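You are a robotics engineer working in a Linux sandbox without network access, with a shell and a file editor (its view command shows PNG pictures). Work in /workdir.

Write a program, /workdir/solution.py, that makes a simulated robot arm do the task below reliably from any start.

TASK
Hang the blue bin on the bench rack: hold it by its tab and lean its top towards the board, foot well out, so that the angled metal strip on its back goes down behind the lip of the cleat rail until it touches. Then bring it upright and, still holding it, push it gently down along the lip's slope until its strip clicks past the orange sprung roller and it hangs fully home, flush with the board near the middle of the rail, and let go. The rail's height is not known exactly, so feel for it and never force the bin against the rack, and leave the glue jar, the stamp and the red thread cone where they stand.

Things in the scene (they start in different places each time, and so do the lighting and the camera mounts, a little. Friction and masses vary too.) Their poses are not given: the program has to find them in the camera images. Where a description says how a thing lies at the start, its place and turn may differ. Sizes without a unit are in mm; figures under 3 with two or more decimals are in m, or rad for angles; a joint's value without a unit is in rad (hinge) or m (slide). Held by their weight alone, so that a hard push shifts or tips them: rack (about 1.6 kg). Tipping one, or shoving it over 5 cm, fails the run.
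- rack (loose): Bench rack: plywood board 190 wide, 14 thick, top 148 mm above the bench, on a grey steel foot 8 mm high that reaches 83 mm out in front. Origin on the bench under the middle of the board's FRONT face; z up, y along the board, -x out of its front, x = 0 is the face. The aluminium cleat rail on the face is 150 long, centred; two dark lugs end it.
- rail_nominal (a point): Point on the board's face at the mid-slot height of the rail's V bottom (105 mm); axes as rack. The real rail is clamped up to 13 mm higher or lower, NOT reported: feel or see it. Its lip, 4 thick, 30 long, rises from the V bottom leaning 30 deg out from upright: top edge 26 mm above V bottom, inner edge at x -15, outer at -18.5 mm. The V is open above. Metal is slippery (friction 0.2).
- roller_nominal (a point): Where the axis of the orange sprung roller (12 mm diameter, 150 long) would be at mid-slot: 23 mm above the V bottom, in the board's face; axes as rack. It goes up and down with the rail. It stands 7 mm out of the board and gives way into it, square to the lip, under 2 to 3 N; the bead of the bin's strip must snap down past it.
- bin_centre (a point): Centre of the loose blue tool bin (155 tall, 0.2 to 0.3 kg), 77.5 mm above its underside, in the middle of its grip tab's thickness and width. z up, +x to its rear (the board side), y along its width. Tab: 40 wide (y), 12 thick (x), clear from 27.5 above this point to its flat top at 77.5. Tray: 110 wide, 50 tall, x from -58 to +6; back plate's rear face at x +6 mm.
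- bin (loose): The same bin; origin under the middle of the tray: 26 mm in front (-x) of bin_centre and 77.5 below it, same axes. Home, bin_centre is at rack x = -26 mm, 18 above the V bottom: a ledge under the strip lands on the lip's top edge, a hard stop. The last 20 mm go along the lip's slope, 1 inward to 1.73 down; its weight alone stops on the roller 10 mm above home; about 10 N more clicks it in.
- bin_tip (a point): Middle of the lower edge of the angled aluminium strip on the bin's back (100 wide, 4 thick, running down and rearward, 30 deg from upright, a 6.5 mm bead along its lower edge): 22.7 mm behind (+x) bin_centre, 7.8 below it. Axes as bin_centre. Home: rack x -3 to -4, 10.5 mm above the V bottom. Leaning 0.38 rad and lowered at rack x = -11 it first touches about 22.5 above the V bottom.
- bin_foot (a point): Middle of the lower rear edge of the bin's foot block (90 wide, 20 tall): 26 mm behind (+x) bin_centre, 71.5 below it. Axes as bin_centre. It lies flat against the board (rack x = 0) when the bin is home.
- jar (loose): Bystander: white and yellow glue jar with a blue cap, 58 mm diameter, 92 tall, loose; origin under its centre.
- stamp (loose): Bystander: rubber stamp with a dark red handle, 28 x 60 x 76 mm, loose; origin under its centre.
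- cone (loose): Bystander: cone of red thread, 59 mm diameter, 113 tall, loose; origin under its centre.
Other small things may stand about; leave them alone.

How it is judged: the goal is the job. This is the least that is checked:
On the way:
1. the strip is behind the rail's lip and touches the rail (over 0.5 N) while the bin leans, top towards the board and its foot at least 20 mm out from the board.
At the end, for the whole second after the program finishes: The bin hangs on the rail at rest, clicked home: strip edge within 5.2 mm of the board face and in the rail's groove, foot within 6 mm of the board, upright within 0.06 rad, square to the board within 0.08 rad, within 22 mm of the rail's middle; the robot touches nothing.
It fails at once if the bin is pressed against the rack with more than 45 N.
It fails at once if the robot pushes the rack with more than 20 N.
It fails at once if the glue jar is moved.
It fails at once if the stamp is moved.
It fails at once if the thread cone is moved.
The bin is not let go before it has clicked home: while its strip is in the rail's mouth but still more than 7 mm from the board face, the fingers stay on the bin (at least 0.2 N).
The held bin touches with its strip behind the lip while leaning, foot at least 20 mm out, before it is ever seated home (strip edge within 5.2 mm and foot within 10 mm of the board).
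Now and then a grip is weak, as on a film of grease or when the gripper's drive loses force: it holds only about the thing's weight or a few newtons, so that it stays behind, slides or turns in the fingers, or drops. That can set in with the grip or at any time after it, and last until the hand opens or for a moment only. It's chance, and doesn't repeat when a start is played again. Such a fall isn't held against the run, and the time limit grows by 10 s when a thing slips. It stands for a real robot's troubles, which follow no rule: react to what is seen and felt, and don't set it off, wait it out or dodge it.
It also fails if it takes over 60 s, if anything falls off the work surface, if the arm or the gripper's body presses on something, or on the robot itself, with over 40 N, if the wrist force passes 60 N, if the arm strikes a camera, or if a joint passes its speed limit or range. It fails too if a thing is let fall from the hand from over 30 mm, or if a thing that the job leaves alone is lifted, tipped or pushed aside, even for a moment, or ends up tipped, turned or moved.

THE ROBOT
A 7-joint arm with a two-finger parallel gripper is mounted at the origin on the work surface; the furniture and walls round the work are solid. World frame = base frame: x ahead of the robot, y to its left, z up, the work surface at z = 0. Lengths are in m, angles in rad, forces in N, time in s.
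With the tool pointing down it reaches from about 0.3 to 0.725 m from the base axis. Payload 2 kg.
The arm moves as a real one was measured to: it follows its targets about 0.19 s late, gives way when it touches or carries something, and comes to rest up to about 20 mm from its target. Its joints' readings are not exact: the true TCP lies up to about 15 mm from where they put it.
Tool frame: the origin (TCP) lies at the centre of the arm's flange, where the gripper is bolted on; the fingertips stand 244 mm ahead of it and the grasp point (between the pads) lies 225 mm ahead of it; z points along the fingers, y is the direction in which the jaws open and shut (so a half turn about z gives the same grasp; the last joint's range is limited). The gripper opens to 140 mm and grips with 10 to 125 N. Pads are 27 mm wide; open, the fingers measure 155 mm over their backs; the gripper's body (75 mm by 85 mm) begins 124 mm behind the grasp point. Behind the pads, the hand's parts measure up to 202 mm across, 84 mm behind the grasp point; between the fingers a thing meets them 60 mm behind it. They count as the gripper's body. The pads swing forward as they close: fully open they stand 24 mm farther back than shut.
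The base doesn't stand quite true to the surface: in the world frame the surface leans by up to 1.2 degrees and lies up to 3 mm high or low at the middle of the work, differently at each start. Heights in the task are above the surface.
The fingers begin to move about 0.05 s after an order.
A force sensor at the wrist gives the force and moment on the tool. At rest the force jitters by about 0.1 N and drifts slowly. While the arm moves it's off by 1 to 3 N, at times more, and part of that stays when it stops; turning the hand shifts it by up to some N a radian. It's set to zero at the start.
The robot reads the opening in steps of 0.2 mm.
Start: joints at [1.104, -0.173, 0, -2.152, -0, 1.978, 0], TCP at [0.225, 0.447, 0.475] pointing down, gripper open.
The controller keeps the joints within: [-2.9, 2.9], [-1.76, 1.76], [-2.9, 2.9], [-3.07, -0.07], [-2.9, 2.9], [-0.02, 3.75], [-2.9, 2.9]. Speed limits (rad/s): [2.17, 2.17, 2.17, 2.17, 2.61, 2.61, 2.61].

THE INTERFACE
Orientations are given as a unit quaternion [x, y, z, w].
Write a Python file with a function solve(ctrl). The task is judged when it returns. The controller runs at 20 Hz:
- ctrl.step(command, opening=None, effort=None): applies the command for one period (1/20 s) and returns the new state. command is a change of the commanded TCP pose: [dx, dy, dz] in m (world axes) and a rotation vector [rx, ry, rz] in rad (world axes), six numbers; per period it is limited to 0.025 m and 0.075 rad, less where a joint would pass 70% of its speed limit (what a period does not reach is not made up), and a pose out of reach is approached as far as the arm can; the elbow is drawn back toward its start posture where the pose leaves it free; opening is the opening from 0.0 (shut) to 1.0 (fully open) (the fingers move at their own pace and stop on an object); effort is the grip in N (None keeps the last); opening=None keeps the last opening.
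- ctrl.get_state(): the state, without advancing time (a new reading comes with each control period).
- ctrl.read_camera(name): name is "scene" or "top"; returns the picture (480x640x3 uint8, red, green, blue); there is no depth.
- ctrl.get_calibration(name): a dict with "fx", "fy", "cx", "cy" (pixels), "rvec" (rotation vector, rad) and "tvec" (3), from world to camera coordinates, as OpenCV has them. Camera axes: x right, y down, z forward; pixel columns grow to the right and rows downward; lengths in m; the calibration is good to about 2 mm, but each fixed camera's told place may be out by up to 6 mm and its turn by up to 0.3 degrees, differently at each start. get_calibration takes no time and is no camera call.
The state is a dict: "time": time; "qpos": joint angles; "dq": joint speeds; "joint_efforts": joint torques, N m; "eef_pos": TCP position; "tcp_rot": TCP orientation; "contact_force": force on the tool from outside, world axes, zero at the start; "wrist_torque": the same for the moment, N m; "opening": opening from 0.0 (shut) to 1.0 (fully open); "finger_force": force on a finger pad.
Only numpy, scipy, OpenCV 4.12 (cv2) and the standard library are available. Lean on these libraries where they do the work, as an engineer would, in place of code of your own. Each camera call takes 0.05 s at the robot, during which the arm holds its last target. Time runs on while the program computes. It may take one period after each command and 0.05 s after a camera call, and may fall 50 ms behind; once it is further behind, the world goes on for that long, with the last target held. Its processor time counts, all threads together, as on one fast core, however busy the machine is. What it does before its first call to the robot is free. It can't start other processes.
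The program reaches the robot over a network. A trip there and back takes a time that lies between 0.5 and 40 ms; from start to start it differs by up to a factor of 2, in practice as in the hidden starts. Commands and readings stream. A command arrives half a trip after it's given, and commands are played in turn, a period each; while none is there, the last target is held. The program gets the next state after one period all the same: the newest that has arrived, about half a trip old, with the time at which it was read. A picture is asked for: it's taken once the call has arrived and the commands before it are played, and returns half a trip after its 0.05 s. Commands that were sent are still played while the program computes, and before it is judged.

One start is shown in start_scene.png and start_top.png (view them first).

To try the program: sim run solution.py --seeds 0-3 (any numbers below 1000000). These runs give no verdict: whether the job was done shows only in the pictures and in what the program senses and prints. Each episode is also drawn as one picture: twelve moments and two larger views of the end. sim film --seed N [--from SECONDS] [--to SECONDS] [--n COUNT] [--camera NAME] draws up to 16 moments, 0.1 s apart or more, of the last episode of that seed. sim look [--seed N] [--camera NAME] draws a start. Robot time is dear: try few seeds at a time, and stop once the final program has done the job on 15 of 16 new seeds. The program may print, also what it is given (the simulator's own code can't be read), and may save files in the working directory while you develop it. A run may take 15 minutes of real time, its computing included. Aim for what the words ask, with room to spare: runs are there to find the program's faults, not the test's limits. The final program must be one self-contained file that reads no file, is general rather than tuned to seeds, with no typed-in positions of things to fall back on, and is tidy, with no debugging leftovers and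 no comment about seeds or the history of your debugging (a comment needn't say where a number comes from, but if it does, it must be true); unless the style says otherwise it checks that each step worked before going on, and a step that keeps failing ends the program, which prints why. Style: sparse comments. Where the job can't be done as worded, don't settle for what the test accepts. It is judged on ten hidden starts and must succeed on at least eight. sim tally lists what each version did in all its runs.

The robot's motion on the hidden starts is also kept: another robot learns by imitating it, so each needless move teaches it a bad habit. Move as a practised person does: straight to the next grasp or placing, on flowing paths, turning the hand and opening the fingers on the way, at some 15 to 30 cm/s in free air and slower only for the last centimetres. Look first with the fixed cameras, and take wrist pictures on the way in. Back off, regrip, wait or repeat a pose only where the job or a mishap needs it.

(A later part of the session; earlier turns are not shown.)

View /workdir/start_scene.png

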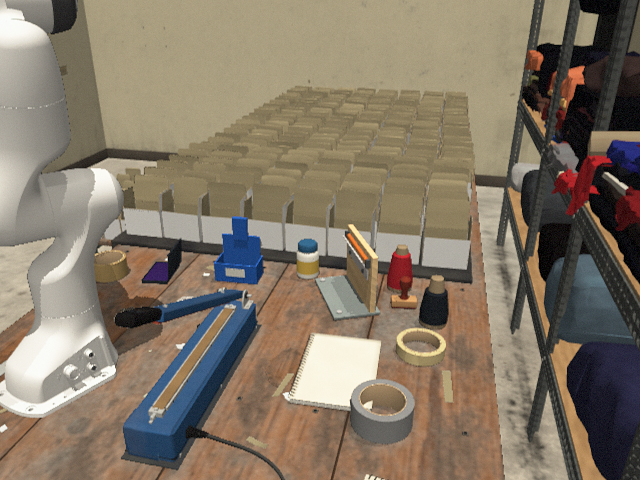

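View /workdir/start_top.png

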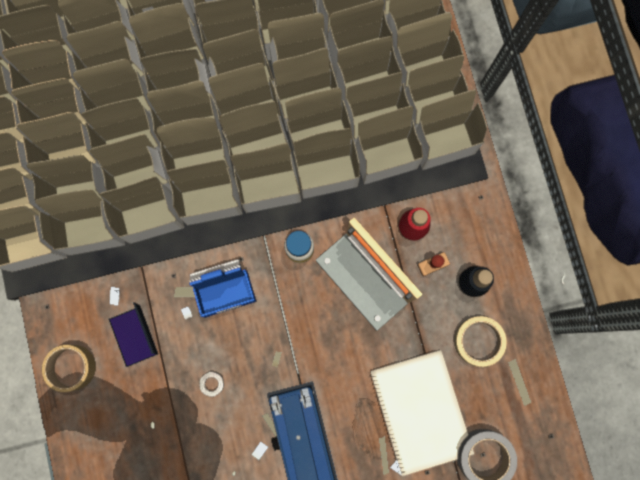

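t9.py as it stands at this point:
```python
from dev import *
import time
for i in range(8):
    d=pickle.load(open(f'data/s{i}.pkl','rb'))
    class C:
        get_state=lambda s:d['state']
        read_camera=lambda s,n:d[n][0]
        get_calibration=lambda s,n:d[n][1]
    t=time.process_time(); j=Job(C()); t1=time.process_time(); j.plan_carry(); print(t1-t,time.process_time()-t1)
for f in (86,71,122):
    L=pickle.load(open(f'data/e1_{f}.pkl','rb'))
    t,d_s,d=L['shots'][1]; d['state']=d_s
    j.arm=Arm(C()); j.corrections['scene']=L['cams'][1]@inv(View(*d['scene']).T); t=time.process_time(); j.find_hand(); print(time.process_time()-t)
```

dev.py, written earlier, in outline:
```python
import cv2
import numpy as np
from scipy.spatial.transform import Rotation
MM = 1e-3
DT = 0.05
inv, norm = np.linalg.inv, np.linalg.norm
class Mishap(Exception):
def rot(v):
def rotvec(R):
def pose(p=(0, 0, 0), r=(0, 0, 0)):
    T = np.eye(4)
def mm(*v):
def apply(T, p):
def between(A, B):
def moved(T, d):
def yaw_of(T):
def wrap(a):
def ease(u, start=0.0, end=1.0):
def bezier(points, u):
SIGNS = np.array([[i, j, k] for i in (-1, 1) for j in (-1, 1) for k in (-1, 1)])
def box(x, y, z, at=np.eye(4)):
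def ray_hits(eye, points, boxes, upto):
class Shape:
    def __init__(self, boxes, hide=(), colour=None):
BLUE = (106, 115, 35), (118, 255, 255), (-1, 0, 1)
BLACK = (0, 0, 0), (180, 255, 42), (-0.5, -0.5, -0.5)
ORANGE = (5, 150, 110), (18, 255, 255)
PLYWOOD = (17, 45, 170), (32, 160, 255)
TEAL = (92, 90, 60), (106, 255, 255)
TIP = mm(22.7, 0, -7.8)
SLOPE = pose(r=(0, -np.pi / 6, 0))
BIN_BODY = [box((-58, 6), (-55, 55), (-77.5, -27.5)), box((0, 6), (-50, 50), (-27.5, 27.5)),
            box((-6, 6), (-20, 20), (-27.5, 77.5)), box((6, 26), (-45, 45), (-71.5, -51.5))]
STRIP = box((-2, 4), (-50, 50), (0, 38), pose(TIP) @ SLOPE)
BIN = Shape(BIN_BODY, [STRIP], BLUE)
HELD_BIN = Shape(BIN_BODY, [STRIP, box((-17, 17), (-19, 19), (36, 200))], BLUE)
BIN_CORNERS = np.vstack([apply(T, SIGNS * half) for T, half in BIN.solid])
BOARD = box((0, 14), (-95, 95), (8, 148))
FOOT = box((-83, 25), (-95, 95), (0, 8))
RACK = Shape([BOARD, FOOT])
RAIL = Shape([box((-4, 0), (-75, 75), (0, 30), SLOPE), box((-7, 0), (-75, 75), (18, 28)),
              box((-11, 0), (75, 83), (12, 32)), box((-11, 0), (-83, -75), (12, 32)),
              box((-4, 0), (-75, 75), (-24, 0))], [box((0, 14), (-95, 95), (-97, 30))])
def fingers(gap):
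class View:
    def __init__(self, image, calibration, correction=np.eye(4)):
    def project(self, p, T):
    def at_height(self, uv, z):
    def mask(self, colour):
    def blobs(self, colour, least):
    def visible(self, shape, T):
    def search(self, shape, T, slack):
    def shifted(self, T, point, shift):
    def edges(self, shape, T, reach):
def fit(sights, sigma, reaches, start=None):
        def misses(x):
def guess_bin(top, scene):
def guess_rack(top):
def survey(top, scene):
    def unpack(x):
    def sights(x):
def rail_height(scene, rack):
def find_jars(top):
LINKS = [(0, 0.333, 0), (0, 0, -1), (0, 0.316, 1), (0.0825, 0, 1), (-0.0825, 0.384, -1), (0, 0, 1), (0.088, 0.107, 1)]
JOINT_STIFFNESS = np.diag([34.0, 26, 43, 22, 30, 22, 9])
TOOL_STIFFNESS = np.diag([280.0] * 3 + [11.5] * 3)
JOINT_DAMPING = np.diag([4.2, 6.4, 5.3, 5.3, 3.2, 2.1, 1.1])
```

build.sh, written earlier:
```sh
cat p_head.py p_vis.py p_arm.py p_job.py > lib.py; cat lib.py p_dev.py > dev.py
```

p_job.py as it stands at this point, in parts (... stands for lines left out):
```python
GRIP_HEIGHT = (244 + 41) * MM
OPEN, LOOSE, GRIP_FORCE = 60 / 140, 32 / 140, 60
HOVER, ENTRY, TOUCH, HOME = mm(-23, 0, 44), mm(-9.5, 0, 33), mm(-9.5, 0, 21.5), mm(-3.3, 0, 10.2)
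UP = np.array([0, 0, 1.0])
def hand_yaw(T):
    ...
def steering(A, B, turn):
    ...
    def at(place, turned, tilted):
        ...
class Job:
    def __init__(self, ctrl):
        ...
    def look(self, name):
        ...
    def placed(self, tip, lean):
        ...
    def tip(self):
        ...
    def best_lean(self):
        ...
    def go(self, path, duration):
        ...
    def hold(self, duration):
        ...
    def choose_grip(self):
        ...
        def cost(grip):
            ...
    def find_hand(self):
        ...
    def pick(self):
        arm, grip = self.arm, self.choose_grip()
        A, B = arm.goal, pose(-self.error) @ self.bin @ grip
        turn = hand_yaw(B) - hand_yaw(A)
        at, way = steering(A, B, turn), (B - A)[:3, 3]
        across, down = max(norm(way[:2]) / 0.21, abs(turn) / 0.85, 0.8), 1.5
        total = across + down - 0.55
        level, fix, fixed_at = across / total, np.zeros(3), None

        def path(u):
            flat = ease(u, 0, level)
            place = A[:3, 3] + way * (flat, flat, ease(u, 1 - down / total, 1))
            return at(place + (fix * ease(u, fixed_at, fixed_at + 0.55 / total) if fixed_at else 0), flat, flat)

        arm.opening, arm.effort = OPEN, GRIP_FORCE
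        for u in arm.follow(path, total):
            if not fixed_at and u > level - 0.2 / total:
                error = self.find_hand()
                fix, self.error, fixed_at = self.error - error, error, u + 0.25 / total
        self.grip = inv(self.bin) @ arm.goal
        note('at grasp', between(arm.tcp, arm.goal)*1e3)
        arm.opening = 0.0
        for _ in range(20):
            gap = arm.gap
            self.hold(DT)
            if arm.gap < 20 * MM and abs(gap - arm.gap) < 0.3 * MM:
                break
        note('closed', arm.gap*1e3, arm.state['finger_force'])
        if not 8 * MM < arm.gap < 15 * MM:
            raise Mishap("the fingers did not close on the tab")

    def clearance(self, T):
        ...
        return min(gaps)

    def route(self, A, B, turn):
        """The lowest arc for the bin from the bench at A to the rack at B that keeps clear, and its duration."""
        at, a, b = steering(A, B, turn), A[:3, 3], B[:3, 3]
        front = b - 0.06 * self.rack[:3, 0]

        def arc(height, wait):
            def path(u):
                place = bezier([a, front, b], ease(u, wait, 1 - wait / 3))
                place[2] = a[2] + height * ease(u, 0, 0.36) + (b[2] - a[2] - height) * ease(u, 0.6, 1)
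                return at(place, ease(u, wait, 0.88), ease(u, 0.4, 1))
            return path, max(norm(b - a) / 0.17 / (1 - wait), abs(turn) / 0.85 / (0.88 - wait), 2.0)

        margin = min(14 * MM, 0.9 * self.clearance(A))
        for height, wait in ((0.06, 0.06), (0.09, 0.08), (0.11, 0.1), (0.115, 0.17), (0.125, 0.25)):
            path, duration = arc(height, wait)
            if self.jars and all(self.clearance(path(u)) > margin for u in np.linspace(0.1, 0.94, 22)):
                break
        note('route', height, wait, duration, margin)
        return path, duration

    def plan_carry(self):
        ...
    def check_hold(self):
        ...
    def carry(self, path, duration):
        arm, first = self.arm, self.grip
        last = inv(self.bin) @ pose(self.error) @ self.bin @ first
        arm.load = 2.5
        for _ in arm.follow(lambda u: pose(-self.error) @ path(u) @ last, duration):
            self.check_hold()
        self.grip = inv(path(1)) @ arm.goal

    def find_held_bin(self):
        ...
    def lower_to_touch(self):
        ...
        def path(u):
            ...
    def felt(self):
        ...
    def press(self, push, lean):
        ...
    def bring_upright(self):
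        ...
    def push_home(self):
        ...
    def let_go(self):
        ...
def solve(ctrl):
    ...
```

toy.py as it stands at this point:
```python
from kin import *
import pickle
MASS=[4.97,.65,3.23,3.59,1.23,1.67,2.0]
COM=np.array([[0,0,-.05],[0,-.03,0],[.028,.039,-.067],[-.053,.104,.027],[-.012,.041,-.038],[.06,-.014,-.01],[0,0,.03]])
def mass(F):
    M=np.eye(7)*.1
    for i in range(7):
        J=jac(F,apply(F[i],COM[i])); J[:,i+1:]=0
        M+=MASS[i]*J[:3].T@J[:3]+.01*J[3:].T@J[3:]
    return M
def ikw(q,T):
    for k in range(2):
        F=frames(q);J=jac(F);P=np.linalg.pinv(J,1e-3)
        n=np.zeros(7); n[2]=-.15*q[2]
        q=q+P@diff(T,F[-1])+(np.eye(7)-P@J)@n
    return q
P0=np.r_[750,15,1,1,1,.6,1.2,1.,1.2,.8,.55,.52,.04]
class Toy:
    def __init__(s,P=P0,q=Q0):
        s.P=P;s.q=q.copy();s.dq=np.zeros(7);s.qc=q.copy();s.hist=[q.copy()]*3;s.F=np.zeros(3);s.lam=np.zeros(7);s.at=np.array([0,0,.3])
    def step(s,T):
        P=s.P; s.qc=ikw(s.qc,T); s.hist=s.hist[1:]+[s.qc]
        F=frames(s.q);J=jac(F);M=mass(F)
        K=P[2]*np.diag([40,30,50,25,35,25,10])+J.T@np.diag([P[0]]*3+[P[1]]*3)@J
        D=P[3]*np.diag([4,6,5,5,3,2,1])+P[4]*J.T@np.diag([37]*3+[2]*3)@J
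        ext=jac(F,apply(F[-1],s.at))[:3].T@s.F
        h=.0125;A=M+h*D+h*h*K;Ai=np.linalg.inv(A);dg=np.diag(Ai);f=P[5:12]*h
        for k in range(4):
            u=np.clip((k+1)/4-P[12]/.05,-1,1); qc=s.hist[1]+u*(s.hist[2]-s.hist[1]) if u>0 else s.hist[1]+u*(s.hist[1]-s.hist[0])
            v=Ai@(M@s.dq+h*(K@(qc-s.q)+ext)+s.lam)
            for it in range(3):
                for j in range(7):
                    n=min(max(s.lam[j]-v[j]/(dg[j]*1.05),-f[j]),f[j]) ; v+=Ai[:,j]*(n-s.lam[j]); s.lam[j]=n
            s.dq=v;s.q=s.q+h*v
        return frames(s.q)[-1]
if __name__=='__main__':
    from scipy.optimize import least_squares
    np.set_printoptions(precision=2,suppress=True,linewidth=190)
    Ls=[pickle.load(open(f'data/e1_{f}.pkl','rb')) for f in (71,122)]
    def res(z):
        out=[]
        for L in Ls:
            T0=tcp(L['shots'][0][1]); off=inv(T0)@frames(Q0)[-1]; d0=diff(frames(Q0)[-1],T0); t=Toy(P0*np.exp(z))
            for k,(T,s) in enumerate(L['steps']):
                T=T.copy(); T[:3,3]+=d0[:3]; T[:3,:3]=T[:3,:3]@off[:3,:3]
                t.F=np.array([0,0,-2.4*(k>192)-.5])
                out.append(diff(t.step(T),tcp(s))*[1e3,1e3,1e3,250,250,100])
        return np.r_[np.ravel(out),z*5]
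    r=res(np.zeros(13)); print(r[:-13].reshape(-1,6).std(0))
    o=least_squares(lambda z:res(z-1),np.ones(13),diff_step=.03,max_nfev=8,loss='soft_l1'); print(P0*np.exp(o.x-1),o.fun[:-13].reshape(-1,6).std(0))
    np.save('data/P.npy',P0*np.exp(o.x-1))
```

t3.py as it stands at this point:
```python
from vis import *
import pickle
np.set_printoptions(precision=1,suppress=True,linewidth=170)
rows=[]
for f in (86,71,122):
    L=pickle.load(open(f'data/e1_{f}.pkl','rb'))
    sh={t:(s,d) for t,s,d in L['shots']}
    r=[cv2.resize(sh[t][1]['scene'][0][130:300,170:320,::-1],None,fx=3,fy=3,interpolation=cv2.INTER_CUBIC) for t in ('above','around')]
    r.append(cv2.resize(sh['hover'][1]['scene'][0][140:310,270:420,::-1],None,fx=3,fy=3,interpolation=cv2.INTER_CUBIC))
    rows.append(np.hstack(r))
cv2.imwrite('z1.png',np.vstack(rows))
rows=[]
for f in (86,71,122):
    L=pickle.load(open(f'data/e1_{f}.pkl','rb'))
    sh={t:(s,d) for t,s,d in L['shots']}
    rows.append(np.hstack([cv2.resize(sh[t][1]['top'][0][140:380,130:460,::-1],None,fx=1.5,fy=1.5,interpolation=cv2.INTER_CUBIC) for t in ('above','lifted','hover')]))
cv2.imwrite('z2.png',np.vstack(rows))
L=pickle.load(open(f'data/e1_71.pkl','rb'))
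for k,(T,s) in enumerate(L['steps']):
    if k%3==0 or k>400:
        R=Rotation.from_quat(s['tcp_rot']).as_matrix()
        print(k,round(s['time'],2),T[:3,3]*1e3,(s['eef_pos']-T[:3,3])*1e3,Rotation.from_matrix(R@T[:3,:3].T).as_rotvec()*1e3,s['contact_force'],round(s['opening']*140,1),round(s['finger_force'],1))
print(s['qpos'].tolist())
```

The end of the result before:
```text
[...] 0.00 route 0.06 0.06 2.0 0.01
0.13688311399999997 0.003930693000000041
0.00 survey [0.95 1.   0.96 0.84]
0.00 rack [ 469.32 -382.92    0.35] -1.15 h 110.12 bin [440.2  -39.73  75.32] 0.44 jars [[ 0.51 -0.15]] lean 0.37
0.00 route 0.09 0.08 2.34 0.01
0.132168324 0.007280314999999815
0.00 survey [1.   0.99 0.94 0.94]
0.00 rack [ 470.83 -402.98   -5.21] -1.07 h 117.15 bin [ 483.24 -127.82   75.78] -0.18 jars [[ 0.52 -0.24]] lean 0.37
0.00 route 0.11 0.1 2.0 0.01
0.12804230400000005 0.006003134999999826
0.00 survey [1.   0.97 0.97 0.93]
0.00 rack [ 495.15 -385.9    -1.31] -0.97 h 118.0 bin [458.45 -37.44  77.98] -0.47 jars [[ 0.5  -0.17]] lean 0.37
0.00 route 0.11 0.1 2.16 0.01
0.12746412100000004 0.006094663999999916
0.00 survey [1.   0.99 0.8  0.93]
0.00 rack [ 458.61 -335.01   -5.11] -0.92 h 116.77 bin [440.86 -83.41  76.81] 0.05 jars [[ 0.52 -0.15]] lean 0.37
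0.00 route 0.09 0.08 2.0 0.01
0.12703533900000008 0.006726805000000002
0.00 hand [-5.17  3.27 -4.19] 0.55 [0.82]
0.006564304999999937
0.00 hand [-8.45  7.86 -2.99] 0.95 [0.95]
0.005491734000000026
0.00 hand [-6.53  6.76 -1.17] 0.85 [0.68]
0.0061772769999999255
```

```bash
cd /workdir; python3 - <<'E'
s=open('p_job.py').read()
a=s.index('        def arc(height'); b=s.index("            path, duration = arc")
s=s[:a]+'''        travel = max(norm(b - a) / 0.18, abs(turn) / 0.92 + 0.25, 1.8)

        def arc(height, wait):
            end = wait + travel

            def path(u):
                t = u * end
                place = bezier([a, front, b], ease(t, wait, end))
                place[2] = a[2] + height * ease(t, 0, 0.9) + (b[2] - a[2] - height) * ease(t, end - 1, end)
                return at(place, ease(t, wait, end - 0.25), ease(t, end - 1.5, end))
            return path, end

        margin = min(14 * MM, 0.9 * self.clearance(A))
        for height, wait in ((0.06, 0.15), (0.09, 0.2), (0.11, 0.25), (0.115, 0.45), (0.125, 0.7)):
'''+s[b:]
s=s.replace('''        arm, first = self.arm, self.grip
        last = inv(self.bin) @ pose(self.error) @ self.bin @ first
''','''        arm, grip = self.arm, inv(self.bin) @ pose(self.error) @ self.arm.goal
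''').replace("path(u) @ last","path(u) @ grip").replace("        self.grip = inv(self.bin) @ arm.goal\n","")
open('p_job.py','w').write(s)
E
sh build.sh; python3 t9.py | grep route; sim run dev.py --seeds 0-2
```

```text
0.00 route 0.09 0.2 2.08 0.01
0.00 route 0.06 0.15 2.14 0.01
0.00 route 0.12 0.7 4.37 0.01
0.00 route 0.06 0.15 1.95 0.01
0.00 route 0.09 0.2 2.18 0.01
0.00 route 0.11 0.25 2.05 0.01
0.00 route 0.11 0.25 2.09 0.01
0.00 route 0.09 0.2 2.0 0.01
seed 0: ran (14.54 s, 0.13 s of it while the program computed)
  peaks (forces smoothed over 0.04 s; joint_speed as a share of its limit): {'wrist_N': 14.53, 'joint_speed': 0.47}
  printed:
    log k1707
    0.23 survey [1.   0.92 0.84 0.93]
    0.23 rack [ 497.87 -367.53   -2.34] -1.19 h 114.3 bin [442.8  -85.86  78.79] 0.31 jars [[ 0.54 -0.14]] lean 0.37
    0.23 route 0.09 0.2 2.08 0.01
    2.88 hand [-4.37  6.2  -1.58] 0.58 [0.76]
    3.98 at grasp [-0.01 -0.07 -1.29 -0.61  1.93  0.88]
    4.33 closed 10.49 59.68
    6.74 held [  3.73  11.86  -1.44 -10.15  42.27  18.7 ] 0.68 [0.47 0.95]
    6.74   tip [-20.35  13.14  40.97] [-0.    0.41  0.02]
    8.24 touch [-9.86  9.72 22.04] [-2.59  1.59  2.05]
    10.04 upright [-4.08  6.48 21.48] [0.63 0.7  4.09]
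    11.29 pushed [ 2.8   7.47 10.02] [-2.28  0.41 15.2 ]
    11.39 held [ -6.04  -1.33  -1.1  -21.96  20.85  11.05] 0.68 [0.08 0.89]
    11.39   tip [-3.41  6.18  8.43] [-0.02  0.02  0.01]
    13.24 held [ -1.56  11.4   -5.23 -22.42  18.68  21.45] 0.63 [0.   0.87]
    13.24   tip [-4.01 12.09  6.24] [-0.02  0.02  0.02]
seed 1: ran (14.7 s, 0.14 s of it while the program computed)
  peaks (forces smoothed over 0.04 s; joint_speed as a share of its limit): {'wrist_N': 14.64, 'joint_speed': 0.48}
  printed:
    log k8285
    0.24 survey [0.95 0.98 0.84 0.92]
    0.24 rack [ 472.99 -323.76    0.48] -0.63 h 101.9 bin [441.57 -71.81  77.68] 0.97 jars [[ 0.51 -0.19]] lean 0.37
    0.24 route 0.06 0.15 2.14 0.01
    2.84 hand [-7.51  9.95 -0.8 ] 0.93 [0.98]
    3.94 at grasp [-0.52  0.71 -1.12  3.89  2.55  4.6 ]
    4.29 closed 10.49 59.23
    6.75 held [ 4.2   8.07  0.82  1.73 34.34  7.14] 0.88 [0.89 0.97]
    6.75   tip [-18.82   8.52  42.83] [0.   0.41 0.01]
    8.40 touch [-10.3    4.22  21.2 ] [-0.01 -0.15  2.74]
    10.20 upright [-5.01  7.08 18.19] [ 0.67 -0.06  3.  ]
    11.45 pushed [1.66 6.04 6.71] [-2.49  0.08 15.18]
    11.55 held [ -4.79  -1.     2.47  -7.43   4.43 -12.04] 0.98 [0.13 0.98]
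    11.55   tip [-3.16  4.71  9.09] [-0.01  0.01 -0.01]
    13.40 held [ -0.54   4.7   -1.1  -12.29   9.84 -11.9 ] 0.95 [0.05 0.97]
    13.40   tip [-3.3   4.26  9.91] [-0.01  0.01 -0.01]
seed 2: ran (6.44 s, 0.14 s of it while the program computed)
  peaks (forces smoothed over 0.04 s; joint_speed as a share of its limit): {'wrist_N': 3.73, 'joint_speed': 0.24}
  printed:
    log k6755
    0.24 survey [0.97 1.   0.9  0.87]
    0.24 rack [ 496.47 -414.78   -3.62] -1.15 h 111.34 bin [ 457.21 -122.54   78.67] 2.01 jars [[ 0.53 -0.22]] lean 0.37
    0.24 route 0.12 0.7 4.38 0.01
    3.09 hand [-5.43  8.39  1.22] 0.83 [0.81]
    4.19 at grasp [ 0.71  1.5  -1.03  3.34  0.91  0.53]
    4.54 closed 10.49 58.92
    Stopped: the bin has left the fingers
seed 0 drawn, picture: /workdir/pics/film_14_0.png
seed 1 drawn, picture: /workdir/pics/film_14_1.png
seed 2 drawn, picture: /workdir/pics/film_14_2.png
3 run
```

View /workdir/pics/film_14_0.png

```bash
cd /workdir; cat > show.py <<'E'
from dev import *
import sys
np.set_printoptions(precision=1,suppress=True,linewidth=200)
L=pickle.load(open(f'data/{sys.argv[1]}.pkl','rb')); t0,t1=map(float,sys.argv[2:4]); k=int(sys.argv[4]) if len(sys.argv)>4 else 1
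for s in [s for s in L['steps'] if t0<=s['time']<=t1][::k]:
    R=s['rail']; g=s['grip'] if s['grip'] is not None else pose((0,0,.285))@pose(r=(np.pi,0,0))
    B=inv(R)@s['tcp']@inv(g); G=inv(R)@s['goal']@inv(g); f=s['contact_force']-(s['zero'] if s['zero'] is not None else 0)
    print('%.2f'%s['time'],'tip',apply(B,TIP)*1e3,'goal',apply(G,TIP)*1e3,'rot',rotvec(B[:3,:3])*100,'F',f@R[:3,:3],'M',s['wrist_torque']@R[:3,:3]*10,'gap %.1f ff %.1f'%(s['opening']*140,s['finger_force']))
E
python3 show.py k6755 4.1 7; python3 show.py k1707 6.7 13 2; sim film --seed 2 --from 4.4 --to 7 --n 12
```

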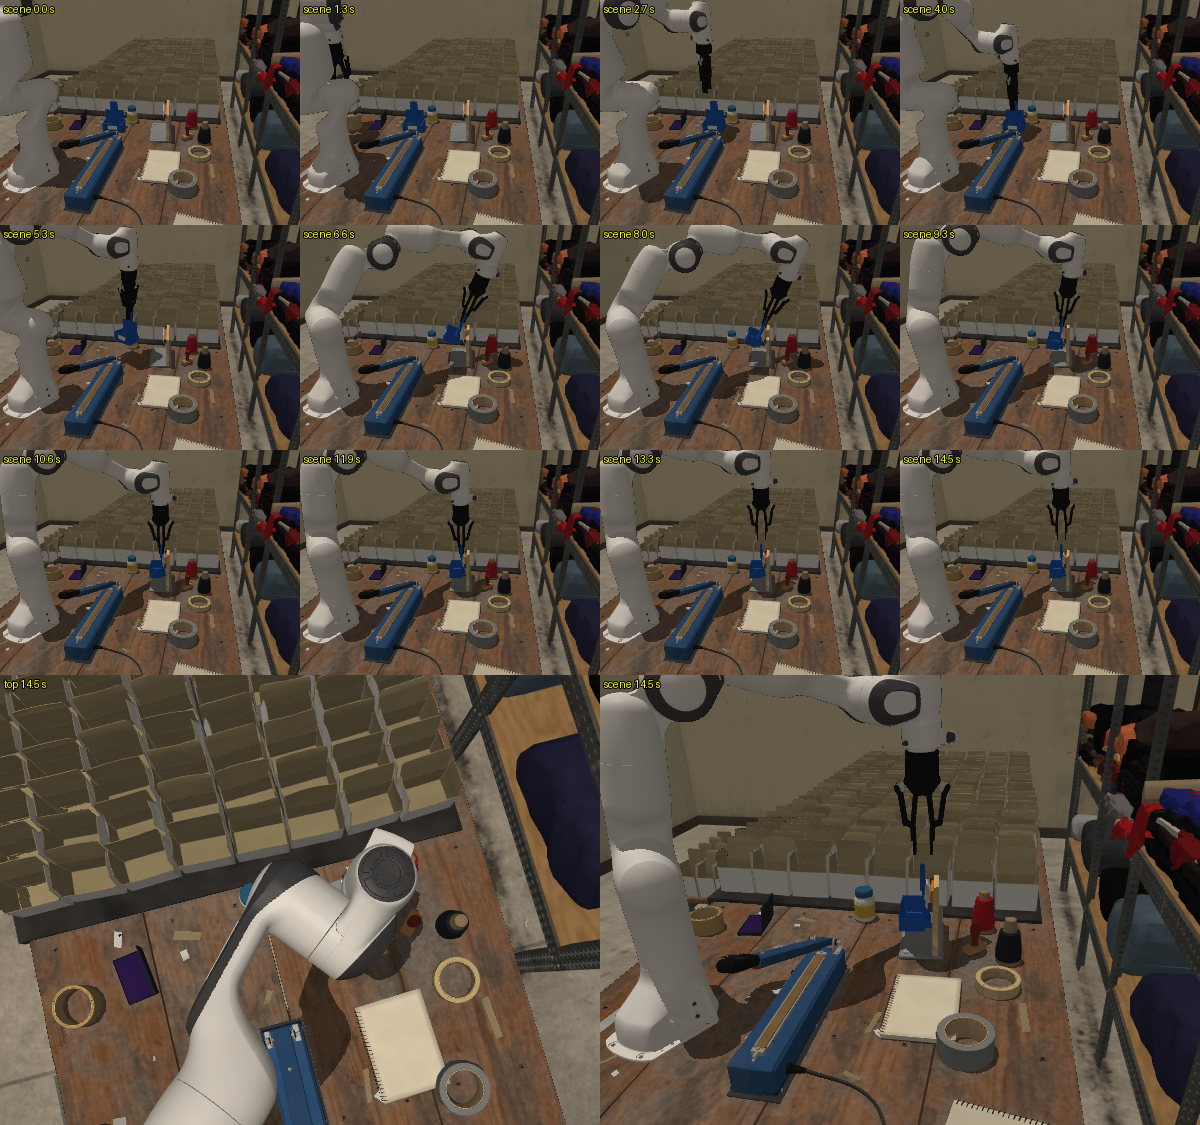

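```text
4.14 tip [-271.1  108.3  -41.7] goal [-273.7  110.2  -42.4] rot [ -0.2  -0.2 157.8] F [ 1.  -0.8  0.4] M [-1.5 -1.  -0.1] gap 60.0 ff 0.0
4.19 tip [-271.6  108.8  -41.5] goal [-273.7  110.2  -42.5] rot [ -0.3  -0.2 158. ] F [ 0.6 -0.7  0.8] M [-1.4 -0.8 -0.1] gap 60.0 ff 0.0
4.24 tip [-272.7  109.9  -41.3] goal [-273.7  110.2  -42.5] rot [ -0.3  -0.3 158.3] F [ 0.5 -0.6  0.2] M [-1.3 -0.5 -0. ] gap 60.0 ff 0.0
4.29 tip [-274.3  111.2  -41.1] goal [-273.7  110.2  -42.5] rot [ -0.2  -0.3 158.5] F [ 0.1  0.  -0.3] M [-1.   0.1 -0. ] gap 50.2 ff 0.0
4.34 tip [-275.7  112.5  -41. ] goal [-273.7  110.2  -42.5] rot [ -0.1  -0.3 158.5] F [ 0.1  0.4 -0. ] M [-0.7  0.5  0. ] gap 37.6 ff 0.0
4.39 tip [-276.3  113.   -40.9] goal [-273.7  110.2  -42.5] rot [  0.   -0.3 158.5] F [-0.1  0.3  0.3] M [-0.6  0.8  0.1] gap 25.1 ff 0.0
4.44 tip [-275.9  112.7  -40.9] goal [-273.7  110.2  -42.5] rot [  0.   -0.3 158.3] F [-1.3 -1.1  1. ] M [-1.8 -5.3 -1.9] gap 12.8 ff 10.2
4.49 tip [-274.3  112.3  -40.5] goal [-273.7  110.2  -42.5] rot [  0.1  -0.5 157.9] F [ 0.2  0.9 -1.4] M [ 1.7 -2.2 -0.1] gap 10.5 ff 58.6
4.54 tip [-272.9  111.   -40.6] goal [-273.7  110.2  -42.5] rot [  0.1  -0.4 157.5] F [-0.9 -0.5  1.7] M [-0.   2.5  0.1] gap 10.5 ff 58.9
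4.59 tip [-271.6  109.9  -40.7] goal [-273.7  110.2  -42.5] rot [ -0.   -0.4 157.3] F [ 0.4 -0.   0.1] M [ 0.2 -1.3  0.1] gap 10.5 ff 58.8
4.64 tip [-270.8  109.3  -40.6] goal [-273.7  110.2  -42.5] rot [ -0.1  -0.5 157.3] F [2.8 0.  0.6] M [ -0.4 -11.    0. ] gap 10.5 ff 61.1
4.69 tip [-269.8  109.8  -39.4] goal [-273.7  110.2  -42.5] rot [ -0.1  -0.7 157.3] F [ 0.9 -1.  -2.9] M [-1.5  0.5 -0.1] gap 10.5 ff 60.8
4.74 tip [-269.8  110.8  -37.2] goal [-273.7  110.2  -42.1] rot [ -0.2  -0.7 157.5] F [ 0.9 -0.8 -3.8] M [-2.1 -1.1  0. ] gap 10.9 ff 42.1
4.79 tip [-270.2  112.7  -33.3] goal [-273.7  110.3  -39.7] rot [ -0.2  -0.8 157.8] F [ 0.6 -0.1 -3.9] M [-1.4 -0.7 -0.1] gap 11.2 ff 33.3
4.84 tip [-271.2  114.7  -27.9] goal [-273.7  110.3  -35.4] rot [ -0.2  -0.8 158.2] F [-0.2  0.3 -3.7] M [-0.8 -0.5 -0.1] gap 11.2 ff 32.2
4.89 tip [-272.5  116.2  -21. ] goal [-273.8  110.4  -29.5] rot [ -0.1  -0.7 158.6] F [ 0.7  0.  -3.6] M [-0.3 -0.1  0. ] gap 11.2 ff 31.3
4.94 tip [-273.7  117.   -12.7] goal [-273.9  110.5  -22.2] rot [  0.   -0.5 158.7] F [ 0.3  0.2 -3.5] M [-0.2  0.3 -0.1] gap 11.2 ff 29.5
4.99 tip [-274.5  116.9   -3.3] goal [-274.   110.7  -13.8] rot [  0.2  -0.3 158.7] F [-0.2 -0.3 -4.2] M [-0.2  0.4 -0. ] gap 11.2 ff 26.6
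5.04 tip [-274.7  116.2    7.1] goal [-274.1  110.8   -4.4] rot [  0.5  -0.2 158.4] F [-0.3 -1.  -2.8] M [-0.5  0.1 -0.1] gap 11.2 ff 22.1
5.09 tip [-274.4  115.3   18.3] goal [-274.2  110.9    5.5] rot [  0.8  -0.2 158.1] F [ 0.9 -0.2 -2.8] M [-1.  -0.3 -0.1] gap 11.2 ff 15.9
5.14 tip [-273.9  114.3   29.8] goal [-274.3  111.1   15.8] rot [  1.1  -0.3 157.9] F [ 0.9 -1.3 -0.3] M [-1.7 -0.7 -0.1] gap 3.9 ff 0.0
6.79 tip [-21.7  13.8  41.6] goal [-20.7  12.2  40.5] rot [-0.5 41.4  2. ] F [ 1.2  0.8 -1.9] M [ -1.2 -12.   -0.1] gap 10.5 ff 58.9
6.89 tip [-23.3  15.3  42.4] goal [-20.7  12.2  40.5] rot [-0.7 41.3  2.5] F [-0.4  0.6  0.9] M [ -0.4 -10.6  -0.4] gap 10.5 ff 58.9
6.99 tip [-21.9  14.9  41.9] goal [-20.4  12.   40.5] rot [-0.3 41.3  2.5] F [-0.1  0.9  0.1] M [ -0.1 -11.7  -0.5] gap 10.5 ff 58.9
7.09 tip [-19.7  11.7  41.8] goal [-19.3  11.4  40.5] rot [ 0.4 41.6  1.8] F [ 0.1 -0.5  0.2] M [ -1.1 -11.8  -0.4] gap 10.5 ff 58.9
7.19 tip [-16.7   7.   41.5] goal [-17.6  10.4  40.5] rot [ 0.7 41.8  1.1] F [ 0.6 -0.9  0.3] M [ -2.3 -12.4   0.1] gap 10.5 ff 58.9
7.29 tip [-14.6   4.1  40.4] goal [-15.5   9.3  40.4] rot [ 0.2 41.6  0.8] F [ 0.8 -1.6 -0.1] M [ -3.2 -12.3   0.6] gap 10.5 ff 58.9
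7.39 tip [-13.2   7.1  38.1] goal [-13.4   8.2  38.9] rot [-0.1 41.2  0.6] F [ 0.5 -0.5  0.6] M [ -2.2 -12.3  -0.1] gap 10.5 ff 58.9
7.49 tip [-12.3  13.4  35.6] goal [-11.6   7.1  37. ] rot [ 0.3 40.7  0.7] F [0.  1.5 0.3] M [  0.6 -12.   -1.1] gap 10.5 ff 58.9
7.59 tip [-12.2  13.9  33.7] goal [-10.2   6.4  35.2] rot [ 0.5 41.   0.9] F [-0.5  2.  -0.4] M [  0.8 -11.2  -1. ] gap 10.5 ff 58.9
7.69 tip [-9.2  7.2 32.4] goal [-9.5  6.  33.4] rot [ 0.3 41.   0.2] F [-0.1  0.7 -0. ] M [ -1.  -12.4  -0.5] gap 10.5 ff 58.9
7.79 tip [-6.1  0.1 31.1] goal [-9.5  6.  31.6] rot [ 0.1 41.1 -0.7] F [ 0.3 -1.1  0.2] M [ -3.8 -12.6   0.6] gap 10.5 ff 58.9
7.89 tip [-5.4  0.9 28.9] goal [-9.5  6.  29.8] rot [ 0.5 41.1 -0.7] F [ 1.  -1.5  0.5] M [ -3.6 -13.1   0.5] gap 10.5 ff 58.9
7.99 tip [-9.   7.3 26.3] goal [-9.5  6.  28. ] rot [ 0.7 41.3  0.5] F [ 0.4 -1.1 -0.1] M [ -1.2 -11.8  -0.2] gap 10.5 ff 58.9
8.09 tip [-11.6  12.3  23.7] goal [-9.5  6.  26.2] rot [ 0.2 41.2  1.1] F [0.2 1.5 0.4] M [  0.6 -16.1  -1.3] gap 10.5 ff 59.1
8.19 tip [-10.4  11.3  22.4] goal [-9.5  6.  24.4] rot [-0.3 40.8  0.6] F [-1.   1.9  1.2] M [ 1.4 -8.4 -2.2] gap 10.5 ff 59.0
8.29 tip [-9.6  7.8 21.5] goal [-9.7  6.  23.3] rot [-0.1 41.1  0. ] F [-1.8  1.8  1.6] M [ 2.1 -2.8 -2.1] gap 10.5 ff 59.0
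8.39 tip [-9.1  4.8 20.9] goal [-9.9  6.  23. ] rot [ 0.4 41.6 -0.5] F [-1.2  0.4  0.8] M [ 0.4 -4.8  0.1] gap 10.5 ff 58.9
8.49 tip [-9.8  4.3 21.8] goal [-9.9  6.  22.4] rot [ 0.5 41.6 -0.4] F [-0.2  0.1  0.4] M [-1.7 -8.1  0.1] gap 10.5 ff 58.9
8.59 tip [-10.2   4.6  22.4] goal [-9.8  6.  21.7] rot [-0.2 40.5  0.5] F [-0.5  0.3 -0. ] M [-2.4 -8.1 -0.2] gap 10.5 ff 58.9
8.69 tip [-9.8  5.3 22.2] goal [-9.8  6.  21.2] rot [-0.7 38.6  0.5] F [-0.3 -0.   1.5] M [-3.5 -7.1 -0.7] gap 10.5 ff 59.1
8.79 tip [-9.2  5.9 21.8] goal [-9.7  6.  20.7] rot [-0.5 36.3 -0.4] F [0.2 1.  1.4] M [-1.9 -7.5 -0. ] gap 10.5 ff 59.1
8.89 tip [-8.8  5.9 21.9] goal [-9.6  6.  20.2] rot [ 0.  33.5 -0.4] F [0.3 0.7 0.9] M [-0.  -8.2 -0.4] gap 10.5 ff 59.1
8.99 tip [-8.4  5.3 21.9] goal [-9.4  6.  19.7] rot [ 0.3 30.3 -0.2] F [1.  0.5 1.6] M [ 0.3 -8.9 -0.5] gap 10.5 ff 59.1
9.09 tip [-7.8  5.  21.8] goal [-9.   6.  19.3] rot [ 0.1 26.5 -0.4] F [1.1 0.3 1.6] M [ 0.2 -9.5  0.2] gap 10.5 ff 59.1
9.19 tip [-7.2  5.2 21.6] goal [-8.7  6.  19. ] rot [-0.3 22.4 -0.5] F [1.9 0.5 1.7] M [ -1.5 -10.    0.7] gap 10.5 ff 59.2
9.29 tip [-6.7  5.5 21.4] goal [-8.2  6.  18.6] rot [-0.4 18.5 -0.3] F [1.6 1.  1.8] M [-1.7 -9.4  0.6] gap 10.5 ff 59.2
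9.39 tip [-6.2  5.8 21.4] goal [-7.9  6.  18.4] rot [-0.1 14.9 -0.2] F [0.9 0.7 2.3] M [-0.4 -7.7  0.5] gap 10.5 ff 59.3
9.49 tip [-5.7  5.9 21.6] goal [-7.6  6.  18.2] rot [ 0.4 11.5 -0.3] F [1.2 1.1 2.2] M [ 1.3 -6.9  0.7] gap 10.5 ff 59.2
9.59 tip [-5.2  5.9 21.6] goal [-7.2  6.  18. ] rot [ 0.4  8.2 -0.2] F [1.4 1.4 2.4] M [ 1.3 -6.7  0.8] gap 10.5 ff 59.2
9.69 tip [-4.8  6.1 21.4] goal [-6.7  6.  17.8] rot [ 0.1  5.2 -0.1] F [1.3 1.1 2.8] M [-0.2 -6.   0.9] gap 10.5 ff 59.3
9.79 tip [-4.5  6.3 21.4] goal [-6.4  6.  17.8] rot [-0.   2.9 -0.1] F [0.6 0.8 2.7] M [-0.7 -4.9  1. ] gap 10.5 ff 59.3
9.89 tip [-4.3  6.4 21.4] goal [-6.1  6.  17.8] rot [ 0.2  1.5 -0.1] F [0.6 0.8 3.2] M [-0.2 -3.2  1.1] gap 10.5 ff 59.3
9.99 tip [-4.1  6.5 21.5] goal [-5.9  6.  17.8] rot [ 0.6  0.9 -0.1] F [0.4 0.7 3.3] M [-0.5 -2.4  1. ] gap 10.5 ff 59.3
10.09 tip [-4.1  6.5 21.5] goal [-5.4  6.  16.9] rot [ 0.6  0.9 -0.1] F [0.8 0.6 3.7] M [-1.1 -2.7  1.1] gap 10.5 ff 59.4
10.19 tip [-4.   6.5 21.1] goal [-4.6  6.  14.9] rot [ 0.6  0.9 -0. ] F [0.1 0.6 4.7] M [-1.9 -1.7  1.2] gap 10.5 ff 59.4
10.29 tip [-2.5  6.4 18.6] goal [-3.8  6.  12.9] rot [0.4 0.7 0.1] F [1.2 0.3 3.8] M [-2.8 -4.2  1.6] gap 10.5 ff 59.4
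10.39 tip [ 0.1  6.9 13.9] goal [-2.8  6.  10.9] rot [0.2 0.5 0.2] F [2.2 0.2 1.7] M [-3.4 -9.6  1.1] gap 10.5 ff 59.2
10.49 tip [ 3.   7.8 10.4] goal [-1.6  6.   8.9] rot [0.3 0.2 0.2] F [-1.  -0.8  8. ] M [-10.    7.7  -0. ] gap 10.5 ff 59.5
10.59 tip [ 3.   7.7 10.4] goal [-1.2  6.   6.9] rot [0.3 0.2 0.1] F [-1.9  0.1  7.6] M [-5.4  6.9  0.3] gap 10.5 ff 59.7
10.69 tip [ 3.   7.6 10.4] goal [-0.8  6.   4.9] rot [0.3 0.2 0.1] F [-1.8  0.1  8.3] M [-5.3  5.9  0.3] gap 10.5 ff 59.8
10.79 tip [ 2.9  7.6 10.3] goal [-0.4  6.   2.9] rot [0.3 0.2 0.1] F [-1.6  0.1  9.3] M [-4.6  5.9  0.4] gap 10.5 ff 59.9
10.89 tip [ 2.9  7.6 10.2] goal [-0.   6.   0.9] rot [0.3 0.2 0.1] F [-1.5  0.3 10.9] M [-4.2  5.4  0.4] gap 10.5 ff 60.1
10.99 tip [ 2.8  7.5 10.2] goal [ 0.4  6.  -0.9] rot [0.3 0.2 0.1] F [-1.8  0.4 12.1] M [-3.9  5.6  0.4] gap 10.5 ff 60.2
11.09 tip [ 2.8  7.5 10.1] goal [ 0.8  6.  -2.3] rot [0.2 0.3 0.1] F [-1.9  0.4 13.7] M [-4.2  6.3  0.4] gap 10.5 ff 60.3
11.19 tip [ 2.8  7.5 10.1] goal [ 1.1  6.  -3.3] rot [0.2 0.3 0.1] F [-2.   0.4 14.3] M [-4.1  6.9  0.5] gap 10.5 ff 60.4
11.29 tip [ 2.8  7.5 10. ] goal [ 1.4  6.  -4.2] rot [0.2 0.3 0.1] F [-2.3  0.4 15.2] M [-3.6  7.9  0.6] gap 10.5 ff 60.5
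11.49 tip [-3.4  6.2  8.5] goal [-4.8  4.7 -5.7] rot [-2.   2.3  1.2] F [-2.5  0.5 15.3] M [-3.4  8.3  0.6] gap 10.5 ff 60.5
11.59 tip [-3.2  6.3  8.7] goal [-4.8  4.8 -5.3] rot [-1.9  2.3  1.2] F [-2.3  0.5  9.4] M [-3.9  7.6  0.3] gap 10.5 ff 59.8
11.69 tip [-3.7  6.   8.7] goal [-4.2  5.3 -0. ] rot [-2.   2.5  1.2] F [0.3 1.6 6.4] M [ 2.  -2.2  0.4] gap 10.5 ff 59.7
11.79 tip [-3.6  6.1  8.6] goal [-3.6  6.   6.5] rot [-2.1  2.6  1.2] F [-0.7  1.7  7.6] M [ 0.5  1.6 -0. ] gap 10.5 ff 60.0
11.89 tip [-3.5  6.1  8.8] goal [-3.4  6.2  8.4] rot [-2.1  2.6  1.2] F [-0.8  1.4  5.7] M [-0.6  2.9  0. ] gap 10.5 ff 59.6
11.99 tip [-3.6  6.   8.4] goal [-3.4  6.2  8.4] rot [-2.1  2.6  1.2] F [-0.2  1.2  1.9] M [ 0.3  0.4 -0.3] gap 20.5 ff 0.0
12.09 tip [-4.3  5.4  5.7] goal [-3.4  6.2  8.4] rot [-2.4  3.   1.2] F [0.  1.  1.7] M [-0.9  0.  -0.1] gap 31.9 ff 0.0
12.19 tip [-5.1  4.7  2.6] goal [-3.4  6.2  8.4] rot [-2.6  3.4  1.2] F [0.3 0.6 0.8] M [-1.  -0.3 -0.2] gap 31.9 ff 0.0
12.29 tip [-5.   4.8  2.7] goal [-3.4  6.2  8.4] rot [-2.7  3.4  1.2] F [-0.5  0.3  0. ] M [-1.2 -0.  -0.1] gap 31.9 ff 0.0
12.39 tip [-3.2  6.1 10. ] goal [-3.4  6.2 10.5] rot [-2.5  3.2  1.2] F [-0.3  0.2 -0.1] M [-1.1 -0.4 -0.1] gap 31.9 ff 0.0
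12.49 tip [-1.3  7.5 22.9] goal [-3.4  6.2 18.1] rot [-2.3  3.   1.2] F [-0.3  1.1  1.3] M [-0.5 -0.6 -0.2] gap 31.9 ff 0.0
12.59 tip [-1.7  7.3 36.7] goal [-3.4  6.2 29.6] rot [-2.3  3.   1.2] F [-0.3  0.7  1.5] M [-0.8 -0.5 -0.1] gap 31.9 ff 0.0
12.69 tip [-3.9  6.  49. ] goal [-3.4  6.2 43.1] rot [-2.4  3.3  1.2] F [0.  0.1 1.6] M [-1.  -0.1 -0.1] gap 31.9 ff 0.0
12.79 tip [-5.6  4.9 59.7] goal [-3.4  6.2 57. ] rot [-2.6  3.6  1.1] F [-0.5  0.5  1.3] M [-1.  -0.1 -0.2] gap 31.9 ff 0.0
12.89 tip [-6.   4.9 69.3] goal [-3.4  6.2 69.5] rot [-2.7  3.7  1.1] F [0.2 0.2 1.7] M [-1.  -0.2 -0.1] gap 31.9 ff 0.0
12.99 tip [-5.6  5.3 76.2] goal [-3.4  6.2 78.9] rot [-2.7  3.7  1.1] F [0.5 0.4 2.3] M [-0.9 -0.4 -0.2] gap 31.9 ff 0.0
picture: /workdir/pics/part_0_2.png
```

View /workdir/pics/part_0_2.png

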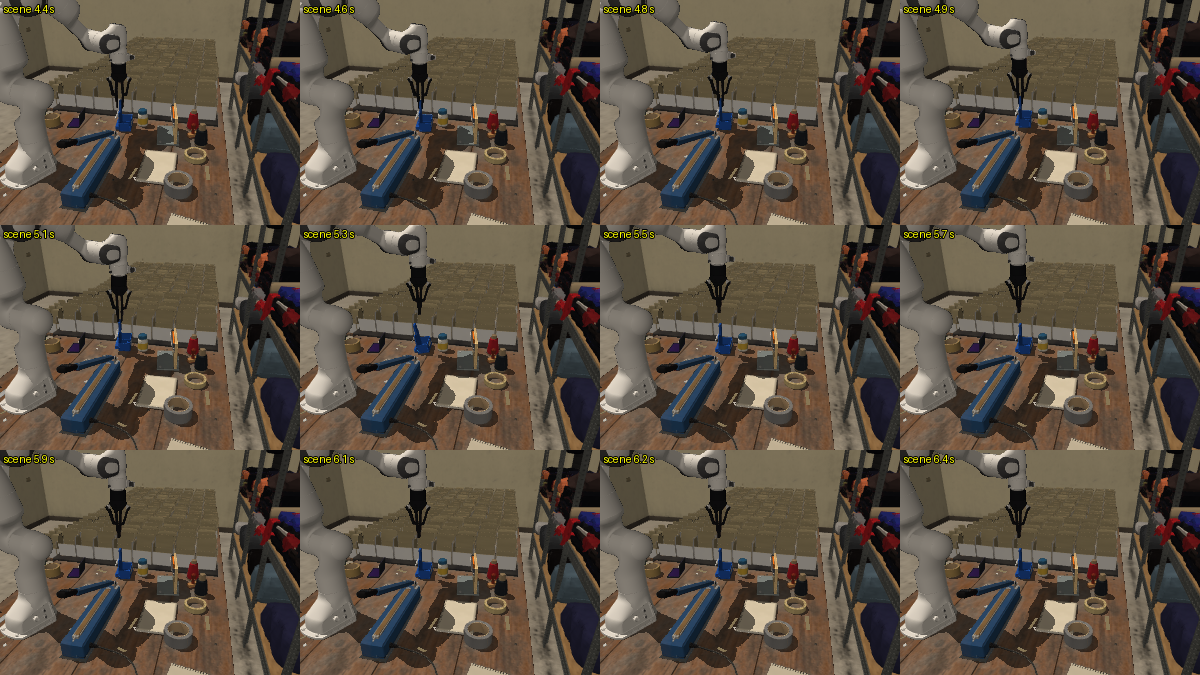

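```bash
cd /workdir; python3 - <<'E'
s=open('toy.py').read()
s=s[:s.index("if __name__")]
s=s.replace("def mass(F):\n    M=np.eye(7)*.1","def mass(F,P):\n    M=np.diag([P[13]]*4+[P[14]]*3)").replace("M+=MASS[i]*J","M+=(MASS[i]*(P[15] if i==6 else P[16]))*J").replace("M=mass(F)","M=mass(F,P)")
s=s.replace(".55,.52,.04]",".55,.52,.04,.15,.1,1,1,1,1,1,1,1,1,1]").replace("np.r_[750,15,1,1,1,.6,1.2,1.,1.2,.8,","np.r_[300,12,.9,1,1,.7,.7,.6,.8,.5,").replace("np.diag([4,6,5,5,3,2,1])","np.diag(P[17:24]*[4,6,5,5,3,2,1])")
s=s.replace("s.hist=[q.copy()]*3","s.hist=[q.copy()]*5")
s=s.replace("u=np.clip((k+1)/4-P[12]/.05,-1,1); qc=s.hist[1]+u*(s.hist[2]-s.hist[1]) if u>0 else s.hist[1]+u*(s.hist[1]-s.hist[0])","u=np.clip(3+(k+1)/4-P[12]/.05,0,3.999); i=int(u); qc=s.hist[i]+(u-i)*(s.hist[i+1]-s.hist[i])")
open('toy.py','w').write(s)
E
cat > fit2.py <<'E'
from toy import *
from scipy.optimize import least_squares
from multiprocessing import Pool
np.set_printoptions(precision=2,suppress=True,linewidth=190)
seqs=[]
for k,tend in (('k1707',8.05),('k8285',8.2),('k6755',5.1)):
    L=pickle.load(open(f'data/{k}.pkl','rb')); T0=tcp(L['shots'][0]['s0']); seq=[]; t=None
    for s in L['steps']:
        if s['time']>tend: break
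        if t:
            for _ in range(round((s['time']-t)/.05)-1): seq.append((seq[-1][0],None,seq[-1][2]))
        t=s['time']; seq.append((s['cmd'],s['tcp'],s['finger_force']>5))
    seqs.append((T0,seq))
L=pickle.load(open('data/e1_71.pkl','rb')); seqs.append((tcp(L['shots'][0][1]),[(T,tcp(s),k>192) for k,(T,s) in enumerate(L['steps'][:320])]))
TP=pose((0,0,.29))
def one(a):
    P,i=a; T0,seq=seqs[i]; d0=diff(frames(Q0)[-1],T0); t=Toy(P); out=[]
    for T,M,h in seq:
        T=T.copy(); T[:3,3]+=d0[:3]; T[:3,:3]=rot(d0[3:])@T[:3,:3]; t.F=np.array([0,0,-2.4*h-.5]); X=t.step(T)
        if M is not None: out.append(diff(X@TP,M@TP)*[1e3,1e3,1e3,150,150,100])
    o=np.array(out); return np.r_[o.ravel()*.5,(o[3:]-o[:-3]).ravel()]
def res(z): return np.r_[np.concatenate([one((P0*np.exp(z),i)) for i in range(4)]),z*4]
if __name__=='__main__':
    z=np.zeros(len(P0))
    with Pool(4) as p:
        for it in range(7):
            R=p.map(res,[z]+[z+.05*e for e in np.eye(len(z))]); r=R[0]; J=(np.array(R[1:])-r).T/.05; print(r.std())
            w=1/np.sqrt(1+(r/2)**2); z=z-np.linalg.solve(J.T*w@J+20*np.eye(len(z)),J.T*w@r)
    print(P0*np.exp(z)); np.save('data/P.npy',P0*np.exp(z))
E
time OMP_NUM_THREADS=1 python3 fit2.py; python3 show.py k8285 6.3 8.6 2 | cut -c1-120
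```

```text
1.006626161259222
0.7893740076120499
0.7317028400418792
0.7302140095433297
0.7303998714561809
0.7304110541504757
0.7304324364595697
[251.39   9.24   0.66   0.8    0.62   0.34   0.49   0.35   0.6    0.5    0.44   0.32   0.07   0.03   0.05   0.7    0.77   1.49   1.04   0.45   0.88   0.58   1.16   1.05]
6.34 tip [-33.9 -27.6  50.3] goal [-37.5 -25.9  48.9] rot [ -28.1   27.1 -154.9] F [-2.7  1.3 -2. ] M [  0.8 -11.   -0.6
6.44 tip [-32.2 -28.5  51.3] goal [-34.3 -26.2  51.4] rot [ -29.4   28.3 -154.8] F [-2.1  1.9 -1.8] M [  0.6 -11.5  -0.4
6.54 tip [-32.  -28.8  51.7] goal [-32.5 -26.3  52.8] rot [ -29.7   29.  -154.8] F [-2.3  1.5 -2. ] M [  0.2 -11.1  -0.3
6.64 tip [-31.9 -28.2  52.1] goal [-32.2 -26.3  53. ] rot [ -29.4   29.2 -154.7] F [-2.3  1.4 -1.8] M [ -0.1 -11.9  -0.3
6.85 tip [-18.6  10.4  43.9] goal [-19.3   8.2  42.6] rot [ 0.5 40.4  1.5] F [-0.2  0.4  0.5] M [  1.  -10.5  -0.6] gap 
6.95 tip [-18.5  10.7  44. ] goal [-19.3   8.2  42.6] rot [ 0.5 40.4  1.1] F [-0.2  0.4  0.1] M [  1.  -10.5  -0.6] gap 
7.05 tip [-18.5   9.7  43.8] goal [-18.6   8.1  42.5] rot [ 0.7 40.4  0.8] F [ 0.8 -0.1 -0.4] M [  0.6 -11.   -0.5] gap 
7.15 tip [-18.5   7.7  43.2] goal [-17.4   7.8  42.1] rot [ 0.8 40.5  0.6] F [-0.3 -0.6  0. ] M [ -0.  -10.5  -0.3] gap 
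7.25 tip [-17.3   6.1  42.2] goal [-15.7   7.4  41.7] rot [ 0.7 40.5  0.6] F [-0.3 -1.2  0.2] M [ -0.4 -10.5  -0.1] gap 
7.35 tip [-15.1   6.8  40.1] goal [-13.9   7.   40.7] rot [ 0.4 40.5  0.5] F [-0.1 -1.2  0.1] M [ -0.1 -10.9  -0.2] gap 
7.45 tip [-12.7   9.1  37.6] goal [-12.1   6.6  38.5] rot [ 0.3 40.6  0.3] F [-0.1  0.2  0.1] M [  1.  -11.   -0.8] gap 
7.55 tip [-10.3   9.7  34.9] goal [-10.6   6.3  36.3] rot [ 0.2 40.4  0.4] F [0.2 0.7 0.1] M [  1.4 -11.2  -0.9] gap 10.
7.65 tip [-8.6  7.4 32.8] goal [-9.7  6.  34.3] rot [ 0.1 40.2  0.3] F [ 0.7  0.4 -0.2] M [  0.7 -11.5  -0.5] gap 10.5 f
7.75 tip [-8.6  4.4 31.6] goal [-9.5  6.  32.5] rot [ 0.2 40.2 -0.1] F [ 0.6 -0.5  0.7] M [ -0.3 -10.9  -0.2] gap 10.5 f
7.85 tip [-9.4  3.7 30. ] goal [-9.5  6.  30.7] rot [ 0.4 40.4 -0.2] F [-0.5 -0.4  0.2] M [ -0.7 -10.6  -0. ] gap 10.5 f
7.95 tip [-9.6  5.4 27.6] goal [-9.5  6.  28.9] rot [ 0.3 40.4  0.2] F [ 0.3 -0.   0.2] M [ -0.  -10.8  -0.2] gap 10.5 f
8.05 tip [-9.5  8.  25.2] goal [-9.5  6.  27.1] rot [ 0.  40.3  0.6] F [-0.8  0.6  0.2] M [ 0.4 -8.8 -0.9] gap 10.5 ff 5
8.15 tip [-10.3   9.1  23.9] goal [-9.5  6.  25.3] rot [-0.1 40.5  0.4] F [-0.5  1.   0.1] M [ 1.6 -9.9 -1.1] gap 10.5 f
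8.25 tip [-10.5   7.7  23.1] goal [-9.5  6.  23.5] rot [ 0.  40.6  0.2] F [-1.1  0.8  0.1] M [ 1.4 -8.1 -1.2] gap 10.5 f
8.35 tip [-10.6   4.9  21.8] goal [-9.5  6.  21.7] rot [ 0.3 40.6 -0.3] F [-0.6 -0.1  1.4] M [ 1.3 -7.1 -1.4] gap 10.5 f
8.45 tip [-10.1   4.1  20.9] goal [-9.4  6.  20.7] rot [ 0.5 40.5 -0.5] F [-0.3 -0.5  2.7] M [ 0.  -3.9 -1.2] gap 10.5 f
8.55 tip [-10.1   4.1  20.7] goal [-9.3  6.  20.6] rot [ 0.  40.5 -0. ] F [ 0.3 -1.2  2.5] M [-2.3 -7.5 -1.4] gap 10.5 f

real	0m32.857s
user	1m55.257s
sys	0m0.219s
```

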